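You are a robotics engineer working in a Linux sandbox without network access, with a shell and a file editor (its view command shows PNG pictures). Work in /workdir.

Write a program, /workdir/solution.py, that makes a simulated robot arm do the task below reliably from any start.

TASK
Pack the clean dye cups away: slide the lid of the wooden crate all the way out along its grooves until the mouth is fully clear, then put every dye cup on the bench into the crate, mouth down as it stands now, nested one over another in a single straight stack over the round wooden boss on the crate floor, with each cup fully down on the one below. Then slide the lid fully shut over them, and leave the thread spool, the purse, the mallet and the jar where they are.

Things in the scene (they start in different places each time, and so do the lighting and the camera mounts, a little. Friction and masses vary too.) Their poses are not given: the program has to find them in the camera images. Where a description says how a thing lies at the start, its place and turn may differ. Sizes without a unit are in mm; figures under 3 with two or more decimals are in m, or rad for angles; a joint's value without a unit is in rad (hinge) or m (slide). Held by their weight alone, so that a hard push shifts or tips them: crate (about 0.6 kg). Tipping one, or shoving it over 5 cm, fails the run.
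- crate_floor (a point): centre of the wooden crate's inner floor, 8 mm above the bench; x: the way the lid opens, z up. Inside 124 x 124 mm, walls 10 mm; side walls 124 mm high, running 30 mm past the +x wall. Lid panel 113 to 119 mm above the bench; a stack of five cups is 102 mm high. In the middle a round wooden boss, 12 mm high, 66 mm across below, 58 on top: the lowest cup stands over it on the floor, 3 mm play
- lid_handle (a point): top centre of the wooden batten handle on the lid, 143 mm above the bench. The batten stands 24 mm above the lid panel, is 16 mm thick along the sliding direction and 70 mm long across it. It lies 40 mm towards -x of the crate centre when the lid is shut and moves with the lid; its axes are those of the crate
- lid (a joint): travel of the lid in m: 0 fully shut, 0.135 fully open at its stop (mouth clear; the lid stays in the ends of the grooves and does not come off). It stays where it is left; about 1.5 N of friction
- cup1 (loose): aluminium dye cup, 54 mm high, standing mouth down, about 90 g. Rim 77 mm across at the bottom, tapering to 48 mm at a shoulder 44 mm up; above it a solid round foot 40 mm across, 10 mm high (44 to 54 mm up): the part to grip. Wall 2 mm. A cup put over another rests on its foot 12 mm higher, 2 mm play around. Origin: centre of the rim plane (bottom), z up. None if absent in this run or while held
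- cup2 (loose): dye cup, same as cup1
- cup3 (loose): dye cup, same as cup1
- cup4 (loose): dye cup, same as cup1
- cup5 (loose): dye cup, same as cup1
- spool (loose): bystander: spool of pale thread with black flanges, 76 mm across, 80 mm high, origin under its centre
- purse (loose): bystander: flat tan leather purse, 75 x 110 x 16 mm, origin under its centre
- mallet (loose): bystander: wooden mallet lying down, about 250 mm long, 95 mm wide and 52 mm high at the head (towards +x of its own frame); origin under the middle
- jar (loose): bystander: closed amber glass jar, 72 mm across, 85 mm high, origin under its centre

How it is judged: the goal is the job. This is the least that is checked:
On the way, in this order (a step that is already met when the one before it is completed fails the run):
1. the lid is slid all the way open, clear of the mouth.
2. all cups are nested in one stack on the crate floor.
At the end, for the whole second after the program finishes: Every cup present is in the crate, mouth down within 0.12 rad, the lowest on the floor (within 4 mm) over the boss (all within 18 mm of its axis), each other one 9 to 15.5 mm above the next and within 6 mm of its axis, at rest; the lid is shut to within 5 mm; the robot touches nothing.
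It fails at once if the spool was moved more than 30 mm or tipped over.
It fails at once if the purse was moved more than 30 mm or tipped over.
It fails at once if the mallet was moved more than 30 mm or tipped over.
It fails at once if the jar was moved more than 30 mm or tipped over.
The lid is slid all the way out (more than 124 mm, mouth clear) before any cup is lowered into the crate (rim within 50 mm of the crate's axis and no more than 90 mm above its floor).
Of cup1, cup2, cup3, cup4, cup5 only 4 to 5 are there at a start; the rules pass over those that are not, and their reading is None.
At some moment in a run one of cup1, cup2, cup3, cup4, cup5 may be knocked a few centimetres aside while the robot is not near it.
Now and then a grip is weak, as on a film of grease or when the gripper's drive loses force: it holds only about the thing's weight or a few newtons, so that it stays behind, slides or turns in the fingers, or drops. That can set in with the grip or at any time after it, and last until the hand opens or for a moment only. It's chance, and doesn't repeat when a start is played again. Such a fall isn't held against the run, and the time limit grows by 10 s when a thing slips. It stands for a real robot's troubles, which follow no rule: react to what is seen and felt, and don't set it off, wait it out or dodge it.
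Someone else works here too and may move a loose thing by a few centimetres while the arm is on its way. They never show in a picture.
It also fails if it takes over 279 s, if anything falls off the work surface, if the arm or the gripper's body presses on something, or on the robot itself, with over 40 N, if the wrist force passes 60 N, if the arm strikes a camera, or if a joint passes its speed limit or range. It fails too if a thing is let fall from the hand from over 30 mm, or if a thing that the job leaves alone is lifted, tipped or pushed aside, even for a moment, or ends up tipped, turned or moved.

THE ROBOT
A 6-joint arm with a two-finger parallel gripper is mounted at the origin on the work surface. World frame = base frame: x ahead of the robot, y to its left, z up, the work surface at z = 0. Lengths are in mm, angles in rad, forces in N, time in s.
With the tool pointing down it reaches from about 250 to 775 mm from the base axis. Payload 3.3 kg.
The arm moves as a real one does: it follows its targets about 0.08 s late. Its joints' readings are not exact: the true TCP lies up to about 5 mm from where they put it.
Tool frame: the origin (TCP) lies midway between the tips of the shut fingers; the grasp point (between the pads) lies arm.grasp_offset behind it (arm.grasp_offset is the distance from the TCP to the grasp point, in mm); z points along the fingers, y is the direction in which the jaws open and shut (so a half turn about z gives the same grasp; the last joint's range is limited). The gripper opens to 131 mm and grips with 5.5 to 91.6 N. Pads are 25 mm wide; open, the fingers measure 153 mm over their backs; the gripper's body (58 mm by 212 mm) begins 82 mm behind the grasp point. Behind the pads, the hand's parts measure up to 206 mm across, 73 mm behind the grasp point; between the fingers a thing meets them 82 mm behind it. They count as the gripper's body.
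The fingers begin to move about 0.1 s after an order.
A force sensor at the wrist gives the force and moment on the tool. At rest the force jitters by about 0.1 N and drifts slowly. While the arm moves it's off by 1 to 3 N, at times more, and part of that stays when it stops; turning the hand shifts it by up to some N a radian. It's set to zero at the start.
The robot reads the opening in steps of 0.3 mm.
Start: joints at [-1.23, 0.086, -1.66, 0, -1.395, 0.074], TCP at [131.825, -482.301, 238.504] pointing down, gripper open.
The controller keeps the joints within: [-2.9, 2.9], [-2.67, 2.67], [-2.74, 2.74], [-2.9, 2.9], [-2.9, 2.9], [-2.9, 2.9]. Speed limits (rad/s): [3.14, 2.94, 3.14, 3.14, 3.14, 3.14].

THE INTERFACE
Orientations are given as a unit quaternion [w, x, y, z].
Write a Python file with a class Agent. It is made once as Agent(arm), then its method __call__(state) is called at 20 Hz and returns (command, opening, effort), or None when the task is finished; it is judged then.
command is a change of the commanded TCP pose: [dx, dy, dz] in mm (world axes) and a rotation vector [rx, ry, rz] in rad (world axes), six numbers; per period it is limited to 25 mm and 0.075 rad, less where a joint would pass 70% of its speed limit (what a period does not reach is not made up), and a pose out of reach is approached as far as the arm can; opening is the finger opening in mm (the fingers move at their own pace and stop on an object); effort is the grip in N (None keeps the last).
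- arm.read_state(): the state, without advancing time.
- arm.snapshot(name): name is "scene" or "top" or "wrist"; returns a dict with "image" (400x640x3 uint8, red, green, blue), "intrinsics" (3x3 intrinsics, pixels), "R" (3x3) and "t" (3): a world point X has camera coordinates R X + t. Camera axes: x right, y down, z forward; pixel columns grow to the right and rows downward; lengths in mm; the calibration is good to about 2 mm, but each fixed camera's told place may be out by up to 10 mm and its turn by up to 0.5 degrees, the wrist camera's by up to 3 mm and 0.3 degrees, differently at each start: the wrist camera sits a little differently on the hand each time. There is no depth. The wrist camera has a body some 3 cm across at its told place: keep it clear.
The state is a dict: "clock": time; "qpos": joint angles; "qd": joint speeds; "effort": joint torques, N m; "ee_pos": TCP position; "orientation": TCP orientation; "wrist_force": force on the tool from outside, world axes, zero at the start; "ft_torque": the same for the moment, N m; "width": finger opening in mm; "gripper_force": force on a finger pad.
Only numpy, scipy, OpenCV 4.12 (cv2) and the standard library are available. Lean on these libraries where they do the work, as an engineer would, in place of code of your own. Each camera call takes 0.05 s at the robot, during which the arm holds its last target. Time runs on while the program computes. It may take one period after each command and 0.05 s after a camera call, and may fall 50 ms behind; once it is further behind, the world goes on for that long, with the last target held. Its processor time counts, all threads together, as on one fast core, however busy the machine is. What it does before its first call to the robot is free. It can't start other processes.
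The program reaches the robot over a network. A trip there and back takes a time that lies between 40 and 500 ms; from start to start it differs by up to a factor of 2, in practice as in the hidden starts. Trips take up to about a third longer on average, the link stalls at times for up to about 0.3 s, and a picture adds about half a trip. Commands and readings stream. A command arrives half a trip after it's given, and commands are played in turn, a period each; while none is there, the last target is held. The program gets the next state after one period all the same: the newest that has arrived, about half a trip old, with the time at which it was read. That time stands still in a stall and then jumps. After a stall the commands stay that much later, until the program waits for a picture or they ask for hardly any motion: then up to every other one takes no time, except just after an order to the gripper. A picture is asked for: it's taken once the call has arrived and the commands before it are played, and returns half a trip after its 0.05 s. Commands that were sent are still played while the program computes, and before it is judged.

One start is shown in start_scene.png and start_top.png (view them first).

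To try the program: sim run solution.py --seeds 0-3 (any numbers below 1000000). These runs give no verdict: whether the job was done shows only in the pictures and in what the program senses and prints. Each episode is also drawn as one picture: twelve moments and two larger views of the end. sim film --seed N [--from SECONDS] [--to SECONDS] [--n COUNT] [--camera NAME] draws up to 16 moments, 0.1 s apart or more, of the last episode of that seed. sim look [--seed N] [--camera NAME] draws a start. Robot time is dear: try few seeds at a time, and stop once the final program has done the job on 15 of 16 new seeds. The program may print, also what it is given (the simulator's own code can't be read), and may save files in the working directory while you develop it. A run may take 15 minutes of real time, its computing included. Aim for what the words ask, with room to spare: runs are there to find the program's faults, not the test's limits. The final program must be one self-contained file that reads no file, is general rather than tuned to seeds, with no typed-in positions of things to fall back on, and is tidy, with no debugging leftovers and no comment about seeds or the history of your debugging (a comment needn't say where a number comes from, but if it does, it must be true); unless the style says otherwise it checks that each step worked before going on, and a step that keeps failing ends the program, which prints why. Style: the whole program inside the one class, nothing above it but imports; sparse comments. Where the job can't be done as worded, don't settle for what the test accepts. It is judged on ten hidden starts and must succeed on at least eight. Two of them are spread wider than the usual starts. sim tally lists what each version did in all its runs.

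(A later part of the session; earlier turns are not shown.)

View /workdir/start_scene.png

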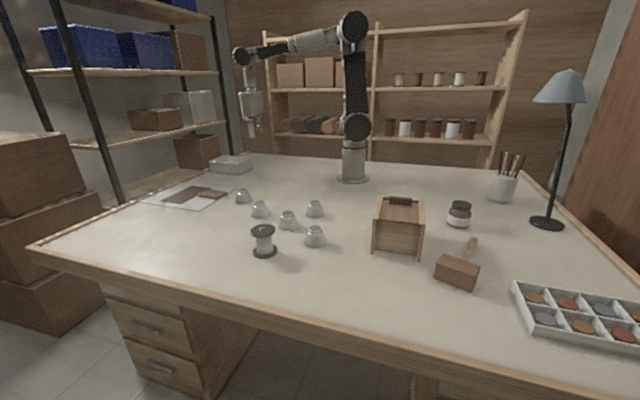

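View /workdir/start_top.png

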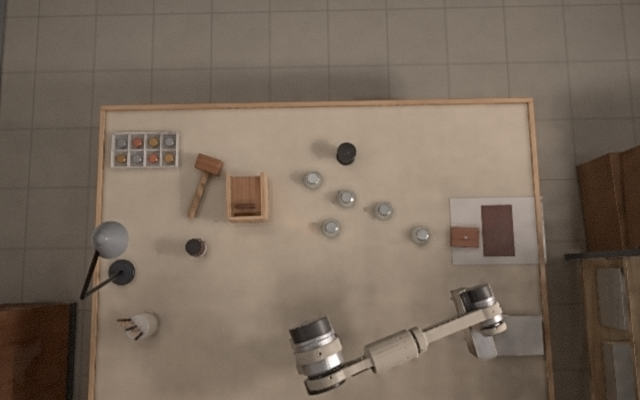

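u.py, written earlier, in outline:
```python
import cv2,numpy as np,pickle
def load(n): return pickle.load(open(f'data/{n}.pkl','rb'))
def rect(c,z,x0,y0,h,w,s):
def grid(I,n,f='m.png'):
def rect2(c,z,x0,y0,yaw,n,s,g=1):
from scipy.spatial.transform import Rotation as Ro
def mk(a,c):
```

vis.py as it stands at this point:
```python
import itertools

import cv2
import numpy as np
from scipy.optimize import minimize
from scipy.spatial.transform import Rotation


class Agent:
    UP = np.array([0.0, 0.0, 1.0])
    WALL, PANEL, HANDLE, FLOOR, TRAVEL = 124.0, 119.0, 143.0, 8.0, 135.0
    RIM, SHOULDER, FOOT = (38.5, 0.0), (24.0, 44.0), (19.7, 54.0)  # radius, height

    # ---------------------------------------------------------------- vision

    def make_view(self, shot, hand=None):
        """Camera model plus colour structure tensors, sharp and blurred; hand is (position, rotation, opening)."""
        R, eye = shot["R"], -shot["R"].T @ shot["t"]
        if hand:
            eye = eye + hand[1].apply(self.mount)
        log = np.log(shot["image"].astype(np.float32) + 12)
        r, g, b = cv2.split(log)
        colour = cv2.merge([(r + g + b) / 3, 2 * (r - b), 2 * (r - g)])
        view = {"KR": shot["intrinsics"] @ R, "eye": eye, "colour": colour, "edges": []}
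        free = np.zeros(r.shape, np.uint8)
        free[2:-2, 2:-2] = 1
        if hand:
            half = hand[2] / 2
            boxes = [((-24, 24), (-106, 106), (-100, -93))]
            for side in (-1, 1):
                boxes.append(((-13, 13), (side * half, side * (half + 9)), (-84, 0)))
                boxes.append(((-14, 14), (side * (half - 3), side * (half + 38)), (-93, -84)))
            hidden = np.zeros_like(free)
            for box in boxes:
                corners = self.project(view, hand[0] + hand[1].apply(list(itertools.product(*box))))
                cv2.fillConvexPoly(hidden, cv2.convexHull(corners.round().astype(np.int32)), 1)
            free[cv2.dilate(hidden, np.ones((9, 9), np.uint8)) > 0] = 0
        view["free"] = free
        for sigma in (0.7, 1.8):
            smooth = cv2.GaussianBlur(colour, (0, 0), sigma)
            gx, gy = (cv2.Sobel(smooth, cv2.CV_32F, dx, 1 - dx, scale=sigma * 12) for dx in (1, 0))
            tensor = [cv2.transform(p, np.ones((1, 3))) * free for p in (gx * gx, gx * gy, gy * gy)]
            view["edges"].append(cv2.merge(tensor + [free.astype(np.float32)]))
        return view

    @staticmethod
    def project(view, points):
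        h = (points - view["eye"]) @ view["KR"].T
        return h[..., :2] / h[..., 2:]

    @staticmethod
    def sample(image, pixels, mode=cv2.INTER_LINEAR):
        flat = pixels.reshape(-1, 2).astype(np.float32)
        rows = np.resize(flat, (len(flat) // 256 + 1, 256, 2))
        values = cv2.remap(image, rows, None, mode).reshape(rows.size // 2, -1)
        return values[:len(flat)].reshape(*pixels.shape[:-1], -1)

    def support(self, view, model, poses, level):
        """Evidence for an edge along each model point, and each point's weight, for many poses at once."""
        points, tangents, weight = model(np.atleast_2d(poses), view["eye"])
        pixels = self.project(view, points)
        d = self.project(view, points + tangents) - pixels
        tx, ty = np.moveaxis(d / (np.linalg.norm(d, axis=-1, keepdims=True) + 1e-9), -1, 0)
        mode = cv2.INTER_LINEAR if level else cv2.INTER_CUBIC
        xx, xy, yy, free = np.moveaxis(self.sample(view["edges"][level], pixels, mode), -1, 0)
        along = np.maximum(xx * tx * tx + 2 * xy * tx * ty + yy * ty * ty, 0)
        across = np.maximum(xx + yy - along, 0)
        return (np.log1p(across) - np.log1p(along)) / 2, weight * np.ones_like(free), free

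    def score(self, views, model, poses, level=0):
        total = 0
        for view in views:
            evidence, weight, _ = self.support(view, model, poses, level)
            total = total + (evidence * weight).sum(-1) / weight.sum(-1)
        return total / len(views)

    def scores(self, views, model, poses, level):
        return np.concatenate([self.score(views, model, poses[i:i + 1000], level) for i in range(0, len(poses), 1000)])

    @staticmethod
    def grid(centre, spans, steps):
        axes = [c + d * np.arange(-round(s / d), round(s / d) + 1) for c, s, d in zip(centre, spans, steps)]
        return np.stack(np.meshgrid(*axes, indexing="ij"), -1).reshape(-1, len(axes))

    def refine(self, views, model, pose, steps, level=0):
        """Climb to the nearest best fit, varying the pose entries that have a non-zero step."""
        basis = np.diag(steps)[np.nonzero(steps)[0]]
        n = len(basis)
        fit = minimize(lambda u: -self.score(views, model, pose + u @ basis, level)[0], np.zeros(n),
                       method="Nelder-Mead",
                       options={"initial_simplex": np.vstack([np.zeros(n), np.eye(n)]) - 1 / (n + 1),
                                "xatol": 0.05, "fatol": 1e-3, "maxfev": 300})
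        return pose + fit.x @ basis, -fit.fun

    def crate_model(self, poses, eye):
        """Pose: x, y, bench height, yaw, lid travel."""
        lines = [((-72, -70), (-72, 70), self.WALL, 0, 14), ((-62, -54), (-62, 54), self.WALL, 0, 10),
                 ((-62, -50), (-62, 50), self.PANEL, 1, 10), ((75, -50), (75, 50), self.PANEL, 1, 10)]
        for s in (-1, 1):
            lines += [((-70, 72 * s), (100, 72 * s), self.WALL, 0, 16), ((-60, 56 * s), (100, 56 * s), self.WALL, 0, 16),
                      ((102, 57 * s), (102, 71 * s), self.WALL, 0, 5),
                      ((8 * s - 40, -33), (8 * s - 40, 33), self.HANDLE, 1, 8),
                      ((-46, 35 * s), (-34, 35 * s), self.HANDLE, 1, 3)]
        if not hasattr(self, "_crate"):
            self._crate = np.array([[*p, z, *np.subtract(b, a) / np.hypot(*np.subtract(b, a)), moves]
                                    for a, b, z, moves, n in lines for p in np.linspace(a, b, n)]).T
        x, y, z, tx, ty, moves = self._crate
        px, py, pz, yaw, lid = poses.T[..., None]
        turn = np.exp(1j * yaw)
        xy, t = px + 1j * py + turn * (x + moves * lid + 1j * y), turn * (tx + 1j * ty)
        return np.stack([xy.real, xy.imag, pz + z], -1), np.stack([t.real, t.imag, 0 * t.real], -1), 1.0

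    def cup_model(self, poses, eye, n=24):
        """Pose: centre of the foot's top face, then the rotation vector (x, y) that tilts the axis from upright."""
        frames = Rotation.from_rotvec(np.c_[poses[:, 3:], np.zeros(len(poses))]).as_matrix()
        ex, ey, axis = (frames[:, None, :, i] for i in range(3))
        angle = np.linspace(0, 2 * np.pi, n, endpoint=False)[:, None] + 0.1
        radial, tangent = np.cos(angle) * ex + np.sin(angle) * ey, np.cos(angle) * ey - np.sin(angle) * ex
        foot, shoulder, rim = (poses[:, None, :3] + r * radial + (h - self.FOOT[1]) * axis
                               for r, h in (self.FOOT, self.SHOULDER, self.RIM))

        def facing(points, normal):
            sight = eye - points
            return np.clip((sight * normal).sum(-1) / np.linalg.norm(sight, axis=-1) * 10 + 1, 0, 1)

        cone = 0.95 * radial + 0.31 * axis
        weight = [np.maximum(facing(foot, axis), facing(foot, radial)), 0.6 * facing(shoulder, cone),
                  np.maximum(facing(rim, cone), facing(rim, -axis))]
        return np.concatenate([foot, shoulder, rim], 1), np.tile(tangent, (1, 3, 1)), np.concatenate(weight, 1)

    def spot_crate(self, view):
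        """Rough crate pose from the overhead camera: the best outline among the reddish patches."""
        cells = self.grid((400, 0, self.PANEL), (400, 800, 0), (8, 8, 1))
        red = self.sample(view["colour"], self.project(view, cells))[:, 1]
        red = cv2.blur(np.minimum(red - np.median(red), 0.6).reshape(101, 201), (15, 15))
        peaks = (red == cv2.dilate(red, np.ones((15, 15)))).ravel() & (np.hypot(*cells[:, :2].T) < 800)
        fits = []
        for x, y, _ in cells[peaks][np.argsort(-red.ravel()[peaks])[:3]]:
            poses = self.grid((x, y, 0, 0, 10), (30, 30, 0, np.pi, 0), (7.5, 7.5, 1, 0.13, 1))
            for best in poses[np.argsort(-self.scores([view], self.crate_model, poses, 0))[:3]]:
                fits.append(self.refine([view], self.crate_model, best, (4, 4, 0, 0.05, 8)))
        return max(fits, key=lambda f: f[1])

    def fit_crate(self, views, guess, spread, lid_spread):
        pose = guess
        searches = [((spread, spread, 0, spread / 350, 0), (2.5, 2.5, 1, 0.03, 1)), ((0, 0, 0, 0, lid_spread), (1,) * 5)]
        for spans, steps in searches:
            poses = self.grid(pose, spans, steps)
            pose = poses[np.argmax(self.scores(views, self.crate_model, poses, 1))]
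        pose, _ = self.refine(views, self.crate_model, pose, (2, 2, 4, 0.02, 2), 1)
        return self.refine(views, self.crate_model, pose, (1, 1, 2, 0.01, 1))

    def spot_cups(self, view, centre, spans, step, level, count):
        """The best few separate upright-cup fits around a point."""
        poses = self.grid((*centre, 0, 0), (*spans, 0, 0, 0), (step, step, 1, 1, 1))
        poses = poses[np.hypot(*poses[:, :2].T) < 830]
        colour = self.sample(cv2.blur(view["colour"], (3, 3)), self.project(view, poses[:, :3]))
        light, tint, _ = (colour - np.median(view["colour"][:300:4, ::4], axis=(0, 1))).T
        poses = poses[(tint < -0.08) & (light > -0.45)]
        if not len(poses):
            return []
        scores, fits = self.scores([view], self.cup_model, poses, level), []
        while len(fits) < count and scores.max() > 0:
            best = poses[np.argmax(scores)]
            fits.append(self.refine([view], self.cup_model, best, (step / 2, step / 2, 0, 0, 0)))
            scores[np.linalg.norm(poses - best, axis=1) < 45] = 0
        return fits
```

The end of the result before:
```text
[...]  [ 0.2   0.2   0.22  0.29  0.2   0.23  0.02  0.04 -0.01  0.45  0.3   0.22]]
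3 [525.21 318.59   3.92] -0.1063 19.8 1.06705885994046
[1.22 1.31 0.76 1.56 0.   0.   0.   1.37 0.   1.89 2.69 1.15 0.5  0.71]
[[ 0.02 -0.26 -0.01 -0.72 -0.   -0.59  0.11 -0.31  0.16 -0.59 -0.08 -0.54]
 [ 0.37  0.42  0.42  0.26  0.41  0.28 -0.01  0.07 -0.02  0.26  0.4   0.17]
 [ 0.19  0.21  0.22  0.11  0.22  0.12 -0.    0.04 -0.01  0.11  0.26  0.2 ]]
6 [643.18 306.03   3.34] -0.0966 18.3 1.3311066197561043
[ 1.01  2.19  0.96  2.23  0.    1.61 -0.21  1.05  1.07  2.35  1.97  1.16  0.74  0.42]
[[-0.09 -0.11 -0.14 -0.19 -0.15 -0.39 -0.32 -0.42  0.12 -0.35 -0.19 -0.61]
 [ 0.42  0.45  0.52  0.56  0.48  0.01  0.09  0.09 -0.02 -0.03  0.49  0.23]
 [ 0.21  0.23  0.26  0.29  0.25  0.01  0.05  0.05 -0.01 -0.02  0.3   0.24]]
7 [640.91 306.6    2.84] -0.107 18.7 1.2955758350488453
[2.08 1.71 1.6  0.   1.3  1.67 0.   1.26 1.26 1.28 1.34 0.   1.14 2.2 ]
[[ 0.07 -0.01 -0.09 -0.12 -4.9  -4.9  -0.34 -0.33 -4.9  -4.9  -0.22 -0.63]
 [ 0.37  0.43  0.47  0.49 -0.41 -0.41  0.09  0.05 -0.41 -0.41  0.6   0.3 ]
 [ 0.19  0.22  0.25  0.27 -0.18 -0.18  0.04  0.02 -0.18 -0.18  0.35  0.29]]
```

```bash
cd /workdir; python3 - <<'E'
s=open('vis.py').read()
vis=s[s.index('    # ------'):s.index('    def fit_crate')]
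vis=vis.replace('''        if not hasattr(self, "_crate"):
            self._crate = np.array([[*p, z, *np.subtract(b, a) / np.hypot(*np.subtract(b, a)), moves]
                                    for a, b, z, moves, n in lines for p in np.linspace(a, b, n)]).T
        x, y, z, tx, ty, moves = self._crate
''','''        return np.array([[*p, z, *np.sign(np.subtract(b, a)), moves]
                         for a, b, z, moves, n in lines for p in np.linspace(a, b, n)]).T

    def crate_model(self, poses, eye):
        """Pose: x, y, bench height, yaw, lid travel."""
        x, y, z, tx, ty, moves = self.outline
''').replace('''    def crate_model(self, poses, eye):
        """Pose: x, y, bench height, yaw, lid travel."""
        lines''','''    def crate_outline(self):
        """Points on the edges seen from above: x, y, z, tangent, and whether they move with the lid."""
        lines''')
head='''import itertools

import cv2
import numpy as np
from scipy.optimize import minimize
from scipy.spatial.transform import Rotation


class Agent:
    """Opens the crate, nests the cups over the boss and shuts the lid. The steps are generators of commands."""

    UP = np.array([0.0, 0.0, 1.0])
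    WALL, PANEL, HANDLE, FLOOR, TRAVEL = 124.0, 119.0, 143.0, 8.0, 135.0
    RIM, SHOULDER, FOOT = (38.5, 0.0), (24.0, 44.0), (19.7, 54.0)  # radius, height
    PITCH = 12.0  # rise per nested cup
    BITE = 7.5  # how far the fingertips reach down the foot
    CARRY = 197.0  # fingertip height at which a held cup clears the lid handle

    class Failure(Exception):
        pass

    class Dropped(Exception):
        pass

    def __init__(self, arm):
        cv2.setNumThreads(1)
        self.arm = arm
        self.outline = self.crate_outline()
        self.mount = np.zeros(3)  # measured error of the wrist camera's place, tool frame
        self.opening, self.effort = 131.0, 20.0
        self.holding = False
        self.job = self.state = self.pos = self.rot = self.crate = None
        self.stack = []  # foot positions of the packed cups

    def __call__(self, state):
        self.state = state
        if self.job is None:
            self.pos, self.rot = self.reading()
            self.job = self.run()
        try:
            return next(self.job), self.opening, self.effort
        except StopIteration:
            print("Done:", len(self.stack), "cups packed, lid shut.")
        except self.Failure as reason:
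            print("Stopped:", reason)
        return None

    def log(self, *a):
        pass

'''
rest='''    def fit_crate(self, views, guess, spread, lid_spread):
        poses = self.grid(guess, (spread, spread, 0, spread / 350, 0), (2.5, 2.5, 1, 0.03, 1))
        pose = poses[np.argmax(self.scores(views, self.crate_model, poses, 1))]
        pose, _ = self.refine(views, self.crate_model, pose, (2, 2, 3, 0.02, 0), 1)
        # The cross edges are easily mistaken for one another, so search crate and lid together along the grooves.
        along, lid = self.grid((0, 0), (min(spread, 15), lid_spread), (1, 1)).T
        poses = pose + np.outer(along, (np.cos(pose[3]), np.sin(pose[3]), 0, 0, 0)) + np.outer(lid, (0, 0, 0, 0, 1))
        pose = poses[np.argmax(self.scores(views, self.crate_model, poses, 0))]
        for _ in range(2):
            pose, quality = self.refine(views, self.crate_model, pose, (1, 1, 2, 0.01, min(lid_spread, 1)))
        self.log('crate', pose[:3], round(pose[3], 4), round(pose[4], 1), round(quality, 2))
        if quality < 0.6:
            raise self.Failure("the crate is not recognised in the wrist picture")
        return pose

    def spot_cups(self, view, centre, spans, step, level, least):
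        """Separate upright cups around a point, as model poses, that score at least `least`."""
        poses = self.grid((*centre, 0, 0), (*spans, 0, 0, 0), (step, step, 1, 1, 1))
        poses = poses[np.hypot(*poses[:, :2].T) < 830]
        colour = self.sample(cv2.blur(view["colour"], (5, 5)), self.project(view, poses[:, :3]))
        light, tint, _ = (colour - np.median(view["colour"][:300:4, ::4], axis=(0, 1))).T
        poses = poses[(tint < -0.06) & (light > -0.5)]
        cups = []
        if len(poses):
            scores = self.scores([view], self.cup_model, poses, level)
            for _ in range(10):
                if scores.max() < least / 3:
                    break
                best = poses[np.argmax(scores)]
                scores[np.linalg.norm(poses - best, axis=1) < 45] = 0
                near = self.grid(best, (3, 3, 0, 0, 0), (1,) * 5)
                best = near[np.argmax(self.scores([view], self.cup_model, near, 0))]
                cup, quality = self.refine([view], self.cup_model, best, (1, 1, 0, 0, 0))
                if quality > least:
                    self.log('  cup', cup[:3], round(quality, 2))
                    cups.append(cup)
        return cups

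    # ---------------------------------------------------------------- motion

    def reading(self):
        return np.array(self.state["ee_pos"], float), Rotation.from_quat(np.roll(self.state["orientation"], -1))

    @staticmethod
    def down(yaw):
        return Rotation.from_euler("xz", (np.pi, yaw))

    @staticmethod
    def aligned(yaw, point):
        """The yaw or its half turn, whichever leaves the last joint nearer mid-range."""
        azimuth = np.arctan2(point[1], point[0])
        return azimuth + (yaw - azimuth + np.pi / 2) % np.pi - np.pi / 2

    @staticmethod
    def reachable(point):
        limit = np.sqrt(835 ** 2 - (point[2] + 70) ** 2)
        radius = np.hypot(*point[:2])
        return np.r_[np.multiply(point[:2], np.clip(radius, 290, limit) / radius), point[2]]

    def step(self, shift=(0, 0, 0), turn=(0, 0, 0)):
        self.pos, self.rot = self.pos + shift, Rotation.from_rotvec(turn) * self.rot
        yield np.r_[shift, turn].astype(float)
        if self.holding and self.state["width"] < 33:
            self.holding = False
            raise self.Dropped

    def pause(self, periods):
        for _ in range(periods):
            yield from self.step()

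    def glide(self, goal, rot=None, speed=260):
        shift = goal - self.pos
        turn = np.zeros(3) if rot is None else (rot * self.rot.inv()).as_rotvec()
        length = np.linalg.norm(shift)
        seconds = max(1.5 * length / speed, np.sqrt(6 * length / (4 * speed)), 1.5 * np.linalg.norm(turn) / 1.25)
        u = np.linspace(0, 1, int(seconds * 20) + 3)
        for share in np.diff(u * u * (3 - 2 * u)):
            yield from self.step(shift * share, turn * share)

    def settle(self):
        """Wait until the arm reports rest at its target; False if it comes to rest somewhere else."""
        yield from self.pause(2)
        start = self.state["clock"]
        while self.state["clock"] - start < 2:
            pos, rot = self.reading()
            if (np.linalg.norm(pos - self.pos) < 2 and (rot * self.rot.inv()).magnitude() < 0.01
                    and np.abs(self.state["qd"]).max() < 0.02):
                return True
            yield from self.step()
        self.log('unsettled', self.pos, self.state["ee_pos"], self.state["wrist_force"])
        self.pos, self.rot = self.reading()
        return False

    def move(self, goal, rot=None, speed=260):
        rot = self.rot if rot is None else rot
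        for _ in range(3):
            yield from self.glide(goal, rot, speed)
            if (yield from self.settle()):
                return
        raise self.Failure(f"the arm does not reach {np.round(goal)}")

    def rise(self, height, speed=260):
        if self.pos[2] < height - 1:
            yield from self.glide(np.r_[self.pos[:2], height], speed=speed)

    def feel_down(self, height):
        """Go down to a height, never far ahead of the readings. Returns the height of any contact, eased off."""
        rest, start = self.state["wrist_force"][2], self.state["clock"]
        while self.state["clock"] - start < 12:
            z = self.state["ee_pos"][2]
            if self.state["wrist_force"][2] - rest > 5:
                yield from self.pause(2)
                z = self.state["ee_pos"][2]
                self.log('contact', round(z, 2), self.state["wrist_force"], round(rest, 1))
                yield from self.glide(np.r_[self.pos[:2], z])
                return z
            if self.pos[2] < height + 0.01 and z < height + 1.2:
                return None
            yield from self.step((0, 0, np.clip(max(height, z - 3) - self.pos[2], -0.7, 0)))
        raise self.Failure("the arm does not follow downwards")

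    def jaws(self, opening):
        """Order an opening and wait until the fingers reach it or stop on something."""
        self.opening, start, widths = opening, self.state["clock"], []
        while self.state["clock"] - start < 3:
            yield from self.step()
            width = self.state["width"]
            widths.append(width)
            stalled = opening < width and self.state["gripper_force"] > 3 and np.ptp(widths[-4:]) < 0.4
            if abs(width - opening) < 1.5 or (stalled and len(widths) > 4):
                break
        return self.state["width"]

    def look(self):
        shot = self.arm.snapshot("wrist")
        self.state = self.arm.read_state()
        return self.make_view(shot, (*self.reading(), self.state["width"]))

    # ---------------------------------------------------------------- crate and lid

    def on_crate(self, x, y, z):
        return self.crate[:3] + Rotation.from_euler("z", self.crate[3]).apply((x, y, z))

    def in_crate_frame(self, point):
        return Rotation.from_euler("z", -self.crate[3]).apply(point[..., :3] - self.crate[:3])

    def square(self, quarter_turns=0):
        return self.down(self.aligned(self.crate[3] + quarter_turns * np.pi / 2, self.crate))

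    def measure_crate(self):
        """Locate the crate, and calibrate the wrist camera's place by turning the hand and by touch."""
        self.opening = 131
        yield from self.move(self.on_crate(-10, 0, 220), self.square())
        self.crate = self.fit_crate([self.look()], self.crate, 35, 25)
        fits, frames = [], []
        for quarter_turns in (0, 1):
            yield from self.move(self.on_crate(-15, 0, 195), self.square(quarter_turns))
            fits.append(self.fit_crate([self.look()], self.crate, 6, 5))
            frames.append(self.rot.as_matrix()[:2, :2])
        self.mount[:2] = np.linalg.solve(frames[0] - frames[1], (fits[1] - fits[0])[:2])
        if np.abs(self.mount).max() > 7:
            raise self.Failure("two views of the crate disagree")
        self.crate = np.mean(fits, axis=0)
        self.crate[:2] += np.mean(frames, axis=0) @ self.mount[:2]
        self.opening = 0
        yield from self.move(self.on_crate(self.crate[4] - 40, 0, self.HANDLE + 6))
        yield from self.jaws(0)
        touch = yield from self.feel_down(self.crate[2] + self.HANDLE - 7)
        if touch is None:
            raise self.Failure("the lid handle is not where it was seen")
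        self.mount[2] = self.crate[2] + self.HANDLE - touch
        self.crate[2] = touch - self.HANDLE
        self.log('mount', self.mount, self.crate)
        yield from self.rise(touch + 5)

    def slide_lid(self, travel):
        """Push the handle between loose jaws: clamping it lets the arm lift the crate and drag it along."""
        for _ in range(3):
            sign = np.sign(travel - self.crate[4])
            handle = self.crate[4] - 40
            self.opening = 30
            yield from self.glide(self.on_crate(handle, 0, self.HANDLE + 14), self.square(1))
            yield from self.jaws(30)
            yield from self.settle()
            yield from self.move(self.on_crate(handle, 0, self.HANDLE - 6))
            slack = self.state["width"] / 2 - 8
            # Sinking during the stroke makes the pad's friction hold the crate down.
            yield from self.move(self.on_crate(travel - 40 + sign * (slack + 0.7), 0, self.WALL + 4), speed=60)
            yield from self.glide(self.on_crate(travel - 40, 0, self.WALL + 4))
            yield from self.rise(self.crate[2] + 170)
            self.opening = 110
            yield from self.move(self.on_crate(0, 0, self.CARRY), self.square())
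            self.crate[4] = travel
            self.crate = self.fit_crate([self.look()], self.crate, 15, 30)
            if abs(self.crate[4] - travel) < 2:
                return
        raise self.Failure(f"the lid stays at {self.crate[4]:.0f} mm instead of {travel:.0f} mm")

    # ---------------------------------------------------------------- cups

    def off_crate(self, point):
        """Distance from the footprint of the crate and its lid."""
        x, y, _ = self.in_crate_frame(point)
        return np.hypot(max(-72 - x, x - max(102, 75 + self.crate[4]), 0), max(abs(y) - 72, 0))

    def survey(self, overhead, places):
        """Check with the wrist camera whatever looks like a cup from overhead, and the given places."""
        _, q2, q3 = self.state["qpos"][:3]
        out = np.r_[self.pos[:2] / np.hypot(*self.pos[:2]), 0]
        joints = [250 * self.UP, 392 * np.sin(q2) * out + (250 + 392 * np.cos(q2)) * self.UP,
                  self.pos + 320 * self.UP, self.pos + 100 * self.UP]
        arm = self.project(overhead, np.concatenate([np.linspace(a, b, 15) for a, b in zip(joints, joints[1:])]))
        todo = [c[:3] for c in self.spot_cups(overhead, (510, 0, self.FOOT[1]), (310, 700), 4, 0, 0.75)
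                if np.linalg.norm(arm - self.project(overhead, c[:3]), axis=1).min() > 30 and self.off_crate(c) > 0]
        todo, cups = todo + places, []
        while todo:
            group = [p for p in todo if np.all(np.abs(p - todo[0])[:2] < (330, 450))]
            middle = (np.min(group, 0) + np.max(group, 0)) / 2 if not cups else todo[0]
            self.opening = 131
            yield from self.rise(self.CARRY)
            yield from self.move(self.reachable((middle[0], middle[1], 350)), self.down(0))
            view = self.look()
            for cup in self.spot_cups(view, (*self.pos[:2], self.crate[2] + self.FOOT[1]), (270, 420), 4, 1, 0.8):
                if self.off_crate(cup) > 0 and all(np.linalg.norm(cup[:3] - c) > 45 for c in cups):
                    cups.append(cup[:3])
            seen = cv2.erode(view["free"], np.ones((51, 51), np.uint8), borderValue=0)
            todo = [p for p in todo if not self.sample(seen, self.project(view, p), cv2.INTER_NEAREST)[0]
                    and np.linalg.norm((p - middle)[:2]) > 50 and all(np.linalg.norm(p - c) > 45 for c in cups)]
        return cups

    def grasp_yaw(self, view, foot, others):
        """The turn of the hand that keeps it clear of the crate, the other cups and tall dark things."""
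        edge = np.linspace(-1, 1, 9)
        things = [(*self.on_crate(15 + 87 * e, 72 * s, 0)[:2], 0, self.WALL) for e in edge for s in (-1, 1)]
        things += [(*self.on_crate(-72, 72 * e, 0)[:2], 0, self.WALL) for e in edge]
        things += [(*self.on_crate(self.crate[4] + 75 * e, 62 * s, 0)[:2], 0, self.PANEL) for e in edge for s in (-1, 1)]
        things += [(*self.on_crate(self.crate[4] - 40, 30 * e, 0)[:2], 10, self.HANDLE) for e in edge]
        things += [(*cup[:2], 26, self.FOOT[1]) for cup in others]
        cells = self.grid((*foot[:2], 80), (110, 110, 0), (5, 5, 1))
        dark = (view["colour"][..., 0] < np.median(view["colour"][:300:4, ::4, 0]) - 0.75) * view["free"]
        dark = cv2.morphologyEx(dark, cv2.MORPH_OPEN, np.ones((11, 11), np.uint8))
        things += [(x, y, 3, 85) for x, y, _ in cells[self.sample(dark, self.project(view, cells))[:, 0] > 0]]
        x, y, radius, top = np.array(things).T

        def merit(yaw):
            local = (x - foot[0] + 1j * (y - foot[1])) * np.exp(-1j * yaw)
            gaps = [np.where(top > bottom - 8, np.hypot(np.maximum(abs(local.real) - half_x, 0),
                                                        np.maximum(abs(local.imag) - half_y, 0)) - radius, 99).min()
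                    for half_x, half_y, bottom in ((13, 43, 46), (16, 70, 131), (29, 106, 140))]
            return min(*gaps, 20) - 3 * abs(yaw - self.crate[3])

        return max((self.aligned(self.crate[3] + d, foot) for d in np.radians(np.arange(-90, 90, 15))), key=merit)

    def pick(self, guess):
        """Grip the cup nearest to the guess by its foot. Returns where it stood, or None if there is none."""
        height = self.crate[2] + self.FOOT[1]
        self.opening = 100
        yield from self.rise(self.CARRY)
        yield from self.move(np.r_[guess[:2], self.crate[2] + 180], self.square())
        for _ in range(4):
            view = self.look()
            cups = [c for c in self.spot_cups(view, (*self.pos[:2], height), (150, 150), 3, 1, 0.65)
                    if self.off_crate(c) > 0]
            if not cups:
                return None
            cup, *others = sorted(cups, key=lambda c: np.linalg.norm((c[:3] - guess)[:2]))
            guess = cup[:3]
            self.opening = 60
            rot = self.down(self.grasp_yaw(view, cup, others))
            if (rot * self.rot.inv()).magnitude() > 0.05 or np.linalg.norm((guess - self.pos)[:2]) > 15:
                yield from self.glide(np.r_[guess[:2], self.crate[2] + 160], rot)
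            yield from self.move(guess + 8 * self.UP, rot)
            near = self.look()
            close = self.spot_cups(near, guess, (8, 8), 2, 1, 0.5)
            if close:
                cup = close[0]
                self.log('free z', self.refine([near], self.cup_model, cup, (1, 1, 3, 0, 0)))
                yield from self.move(cup[:3] + 3 * self.UP)
                if (yield from self.feel_down(height - self.BITE)) is None:
                    width = yield from self.jaws(0)
                    self.log('grip', width, self.state["gripper_force"], self.state["ee_pos"])
                    if 38 < width < 42.5:
                        self.holding = True
                        return cup[:3]
                    yield from self.jaws(60)
            yield from self.move(np.r_[self.pos[:2], self.crate[2] + 180])
        raise self.Failure("a cup cannot be gripped")

    def place(self, foot):
        pos, rot = self.reading()
        held = rot.inv().apply(foot - pos) * (1, 0, 1)
        yield from self.rise(self.crate[2] + self.CARRY, 200)
        yield from self.move(self.on_crate(0, 0, self.CARRY), self.square(), 220)
        view = self.look()
        pos, rot = self.reading()
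        guess = np.r_[pos + rot.apply(held), 0, 0]
        fit, q = self.refine([view], self.cup_model, guess, (1, 1, 0, 0.03, 0.03))
        self.log('held', held, rot.inv().apply(fit[:3] - pos), fit[3:].round(3), q)
        self.crate = self.fit_crate([view], self.crate, 4, 0)
        seat = self.FLOOR + self.FOOT[1] + self.PITCH * len(self.stack)
        x, y, _ = 0.6 * self.stack[-1] if self.stack else (0, 0, 0)
        goal = self.on_crate(x, y, seat) - self.rot.apply(held)
        yield from self.move(goal + 9 * self.UP, speed=130)
        self.log('above', goal, self.state["ee_pos"], self.state["wrist_force"])
        touch = yield from self.feel_down(goal[2] - 6)
        self.log('touch err', None if touch is None else touch - goal[2])
        self.look()
        self.holding = False
        yield from self.jaws(56)
        yield from self.rise(self.crate[2] + 140)
        self.opening = 100
        views = []
        for x in (0, -70):
            yield from self.move(self.on_crate(x, 0, 170))
            views.append(self.look())
        poses = self.grid((*self.on_crate(0, 0, seat), 0, 0), (8, 8, 16, 0, 0), (1.5, 1.5, 2, 1, 1))
        fit, q = self.refine(views, self.cup_model, poses[np.argmax(self.scores(views, self.cup_model, poses, 0))], (1, 1, 2, 0, 0))
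        self.log('stack', self.in_crate_frame(fit) - (0, 0, seat), q)
        self.stack.append(self.in_crate_frame(fit))

    def run(self):
        overhead = self.make_view(self.arm.snapshot("top"))
        self.crate, quality = self.spot_crate(overhead)
        if quality < 0.8:
            raise self.Failure("no crate in the overhead picture")
        cups = yield from self.survey(overhead, [])
        total = len(cups)
        yield from self.measure_crate()
        yield from self.slide_lid(self.TRAVEL)
        while cups:
            guess = min(cups, key=self.off_crate)
            foot = yield from self.pick(guess)
            cups.pop(np.argmin([np.linalg.norm(c - foot) for c in cups]))
            try:
                yield from self.place(foot)
            except self.Dropped:
                self.log('DROP', self.state["ee_pos"])
                yield from self.settle()
                self.look()
                yield from self.rise(self.CARRY)
                cups = yield from self.survey(self.make_view(self.arm.snapshot("top")), [foot])
        yield from self.slide_lid(0)
'''
open('solution.py','w').write(head+vis+rest)
E
cat > wrap.txt <<'E'


import pickle, os, traceback
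_A = Agent
class _Arm:
    def __init__(s, arm): s.a = arm; s.pics = []; s.grasp_offset = arm.grasp_offset
    def read_state(s): return s.a.read_state()
    def snapshot(s, n):
        c = s.a.snapshot(n); s.pics.append(dict(c, name=n, st=s.a.read_state(), mount=s.ag.mount.copy(), crate=np.copy(s.ag.crate))); return c
class Agent(_A):
    def __init__(s, arm):
        np.set_printoptions(precision=2, suppress=True, linewidth=200)
        super().__init__(_Arm(arm)); s.arm.ag = s; s.L = []; s.T = []
    def log(s, *a):
        t = '%.1f #%d ' % (s.state['clock'], len(s.arm.pics) - 1) + ' '.join(str(x) for x in a); s.T.append(t)
    def __call__(s, st):
        s.L.append(dict(st, cmd=s.pos, holding=s.holding))
        try: r = super().__call__(st)
        except Exception: traceback.print_exc(); r = None
        if not hasattr(s, 'name'):
            s.name = 'r%d_%d' % tuple(s.crate[:2]); print(s.name)
        if r is None or len(s.L) % 1000 == 0:
            pickle.dump((s.arm.pics, s.L), open(f'data/{s.name}.pkl', 'wb'))
        if r is None or len(s.L) % 40 == 0: open(f'data/{s.name}.txt', 'w').write('\n'.join(s.T) + '\n')
        return r
E
cat > dev.sh <<'E'
cat solution.py wrap.txt > dev.py; sim run dev.py --seeds $1
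E
time sh dev.sh 6; cat data/r*.txt
```

```text
seed 6: ran (112.48 s, 1.66 s of it while the program computed)
  peaks (forces smoothed over 0.04 s; joint_speed as a share of its limit): {'wrist_N': 19.7, 'joint_speed': 0.42}; upsets: ['cup1 knocked at 17.1 s']
  printed:
    r519_307
    Done: 4 cups packed, lid shut.
seed 6 drawn, picture: /workdir/pics/film_7_6.png
1 run
0.0 #0   cup [ 555.13 -383.77   54.  ] 1.2
0.0 #0   cup [807.83 -67.    54.  ] 1.25
0.0 #0   cup [ 507.34 -207.41   54.  ] 1.12
0.0 #0   cup [ 624.1  -252.46   54.  ] 1.11
0.0 #0   cup [ 414.14 -107.01   54.  ] 1.07
4.3 #1   cup [ 553.95 -376.07   54.  ] 1.45
4.3 #1   cup [ 623.18 -243.26   54.  ] 1.39
4.3 #1   cup [ 504.19 -197.43   54.  ] 1.33
4.3 #1   cup [409.69 -96.86  54.  ] 0.86
6.3 #2   cup [ 623.71 -244.29   54.  ] 1.31
6.3 #2   cup [ 505.91 -198.75   54.  ] 1.06
9.5 #3 crate [524.1  316.52   3.43] -0.1026 19.3 1.83
10.5 #4 crate [524.43 317.07   4.06] -0.1072 19.2 1.88
13.0 #5 crate [525.73 317.33   4.17] -0.0999 19.0 1.87
14.9 #5 contact 146.28 [-6.2  -9.5  12.91] 0.2
15.1 #5 mount [ 0.43 -0.83  0.83] [524.94 317.85   3.28  -0.1   19.12]
23.0 #6 crate [524.88 317.7    3.6 ] -0.1057 134.4 1.6
26.1 #7   cup [428.45 -31.26  57.6 ] 1.54
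26.1 #7   cup [ 508.03 -194.69   57.6 ] 1.38
28.0 #8   cup [429.56 -30.65  57.6 ] 1.38
28.0 #8 free z (array([429.01, -30.66,  56.5 ,   0.  ,   0.  ]), np.float64(1.3901412604468177))
30.2 #8 grip 39.19799999999999 20.00011743977666 [429.41 -31.01  50.31]
34.4 #9 held [ 0.11 -0.   -7.29] [ 0.02  1.37 -7.29] [0.01 0.03] 1.2054629177264293
34.4 #9 crate [524.79 317.58   3.7 ] -0.1084 134.4 1.46
36.2 #9 above [524.68 317.59  58.41] [524.52 317.32  67.69] [-4.43 -0.82 -1.14]
37.3 #9 contact 58.58 [-8.53 -2.72 14.37] -1.1
37.5 #9 touch err 0.1713694676748716
41.0 #12 stack [-1.84 -0.38 -4.36] 1.542520274286643
45.0 #13   cup [ 508.37 -196.34   57.7 ] 1.48
45.0 #13   cup [ 624.07 -241.25   57.7 ] 1.37
46.3 #14   cup [ 507.3  -196.89   57.7 ] 1.34
46.3 #14 free z (array([ 507.2 , -196.83,   56.65,    0.  ,    0.  ]), np.float64(1.3573920515110576))
48.5 #14 grip 39.19799999999999 20.000390424393117 [ 507.19 -197.08   50.4 ]
53.7 #15 held [ 0.1 -0.  -7.3] [ 0.62  0.77 -7.3 ] [0.01 0.02] 1.117432596676318
53.7 #15 crate [524.82 317.73   4.49] -0.1033 134.4 1.45
55.4 #15 above [523.61 317.63  71.19] [523.51 317.21  80.45] [-4.48 -0.93 -1.31]
56.6 #15 contact 70.39 [-6.94 -2.37 13.35] -1.3
56.8 #15 touch err -0.7985074151242344
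60.2 #18 stack [-1.25 -0.74 -5.45] 1.6032905008913683
64.7 #19   cup [ 625.26 -241.64   58.49] 1.37
64.7 #19   cup [ 555.7  -372.21   58.49] 0.73
66.0 #20   cup [ 624.84 -242.04   58.49] 1.36
66.0 #20 free z (array([ 623.8 , -242.39,   55.7 ,    0.  ,    0.  ]), np.float64(1.4054092948827088))
68.2 #20 grip 39.19799999999999 19.99996273778379 [ 624.92 -241.76   51.17]
73.7 #21 held [-0.05  0.   -7.32] [-0.33  0.97 -7.32] [-0.    0.01] 1.110039010486845
73.7 #21 crate [524.9  317.68   4.79] -0.102 134.4 1.46
75.3 #21 above [524.16 317.31  83.47] [524.05 316.87  92.71] [-4.56 -1.03 -1.46]
76.5 #21 contact 82.76 [-6.81 -2.52 13.04] -1.5
76.7 #21 touch err -0.7124201213041204
80.0 #24 stack [-1.46 -0.47 -2.67] 1.6542320925567344
85.1 #25   cup [ 554.83 -373.45   58.79] 1.43
86.5 #26   cup [ 555.25 -373.7    58.79] 1.33
86.5 #26 free z (array([ 554.84, -373.77,   57.62,    0.  ,    0.  ]), np.float64(1.3515352583887954))
88.6 #26 grip 39.19799999999999 20.000460566952825 [ 555.18 -373.83   51.47]
95.0 #27 held [ 0.06 -0.   -7.32] [-0.87  0.94 -7.33] [-0.    0.03] 1.1443342888194152
95.0 #27 crate [524.84 317.62   4.76] -0.1021 134.4 1.45
96.4 #27 above [523.88 317.43  95.44] [523.72 317.1  104.44] [-4.27 -0.89 -0.86]
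97.6 #27 contact 95.11 [-6.72 -2.12 11.28] -0.9
97.8 #27 touch err -0.3229270670883153
101.1 #30 stack [-2.56 -0.9  -4.08] 1.5753875464344218
111.0 #31 crate [524.24 317.25   2.86] -0.1037 -0.1 1.85

real	2m52.911s
user	0m0.032s
sys	0m0.005s
```

View /workdir/pics/film_7_6.png

```bash
cd /workdir; sed -i 's/from vis/from solution/; s/Agent()/Agent(None)/' t?.py; cat > t4.py <<'E'
from u import *
from solution import Agent
import sys
a=Agent(None)
P,L=load(sys.argv[1]);I=[]
for i in map(int,sys.argv[2:]):
    im=P[i]['image'].copy();cv2.putText(im,'%d t=%.1f'%(i,P[i]['st']['clock']),(5,390),0,.6,(255,255,0));I.append(im)
grid(I,3)
E
python3 t4.py r519_307 1 6 8 9 10 11 12 27 28 29 30 31
```

View /workdir/m.png

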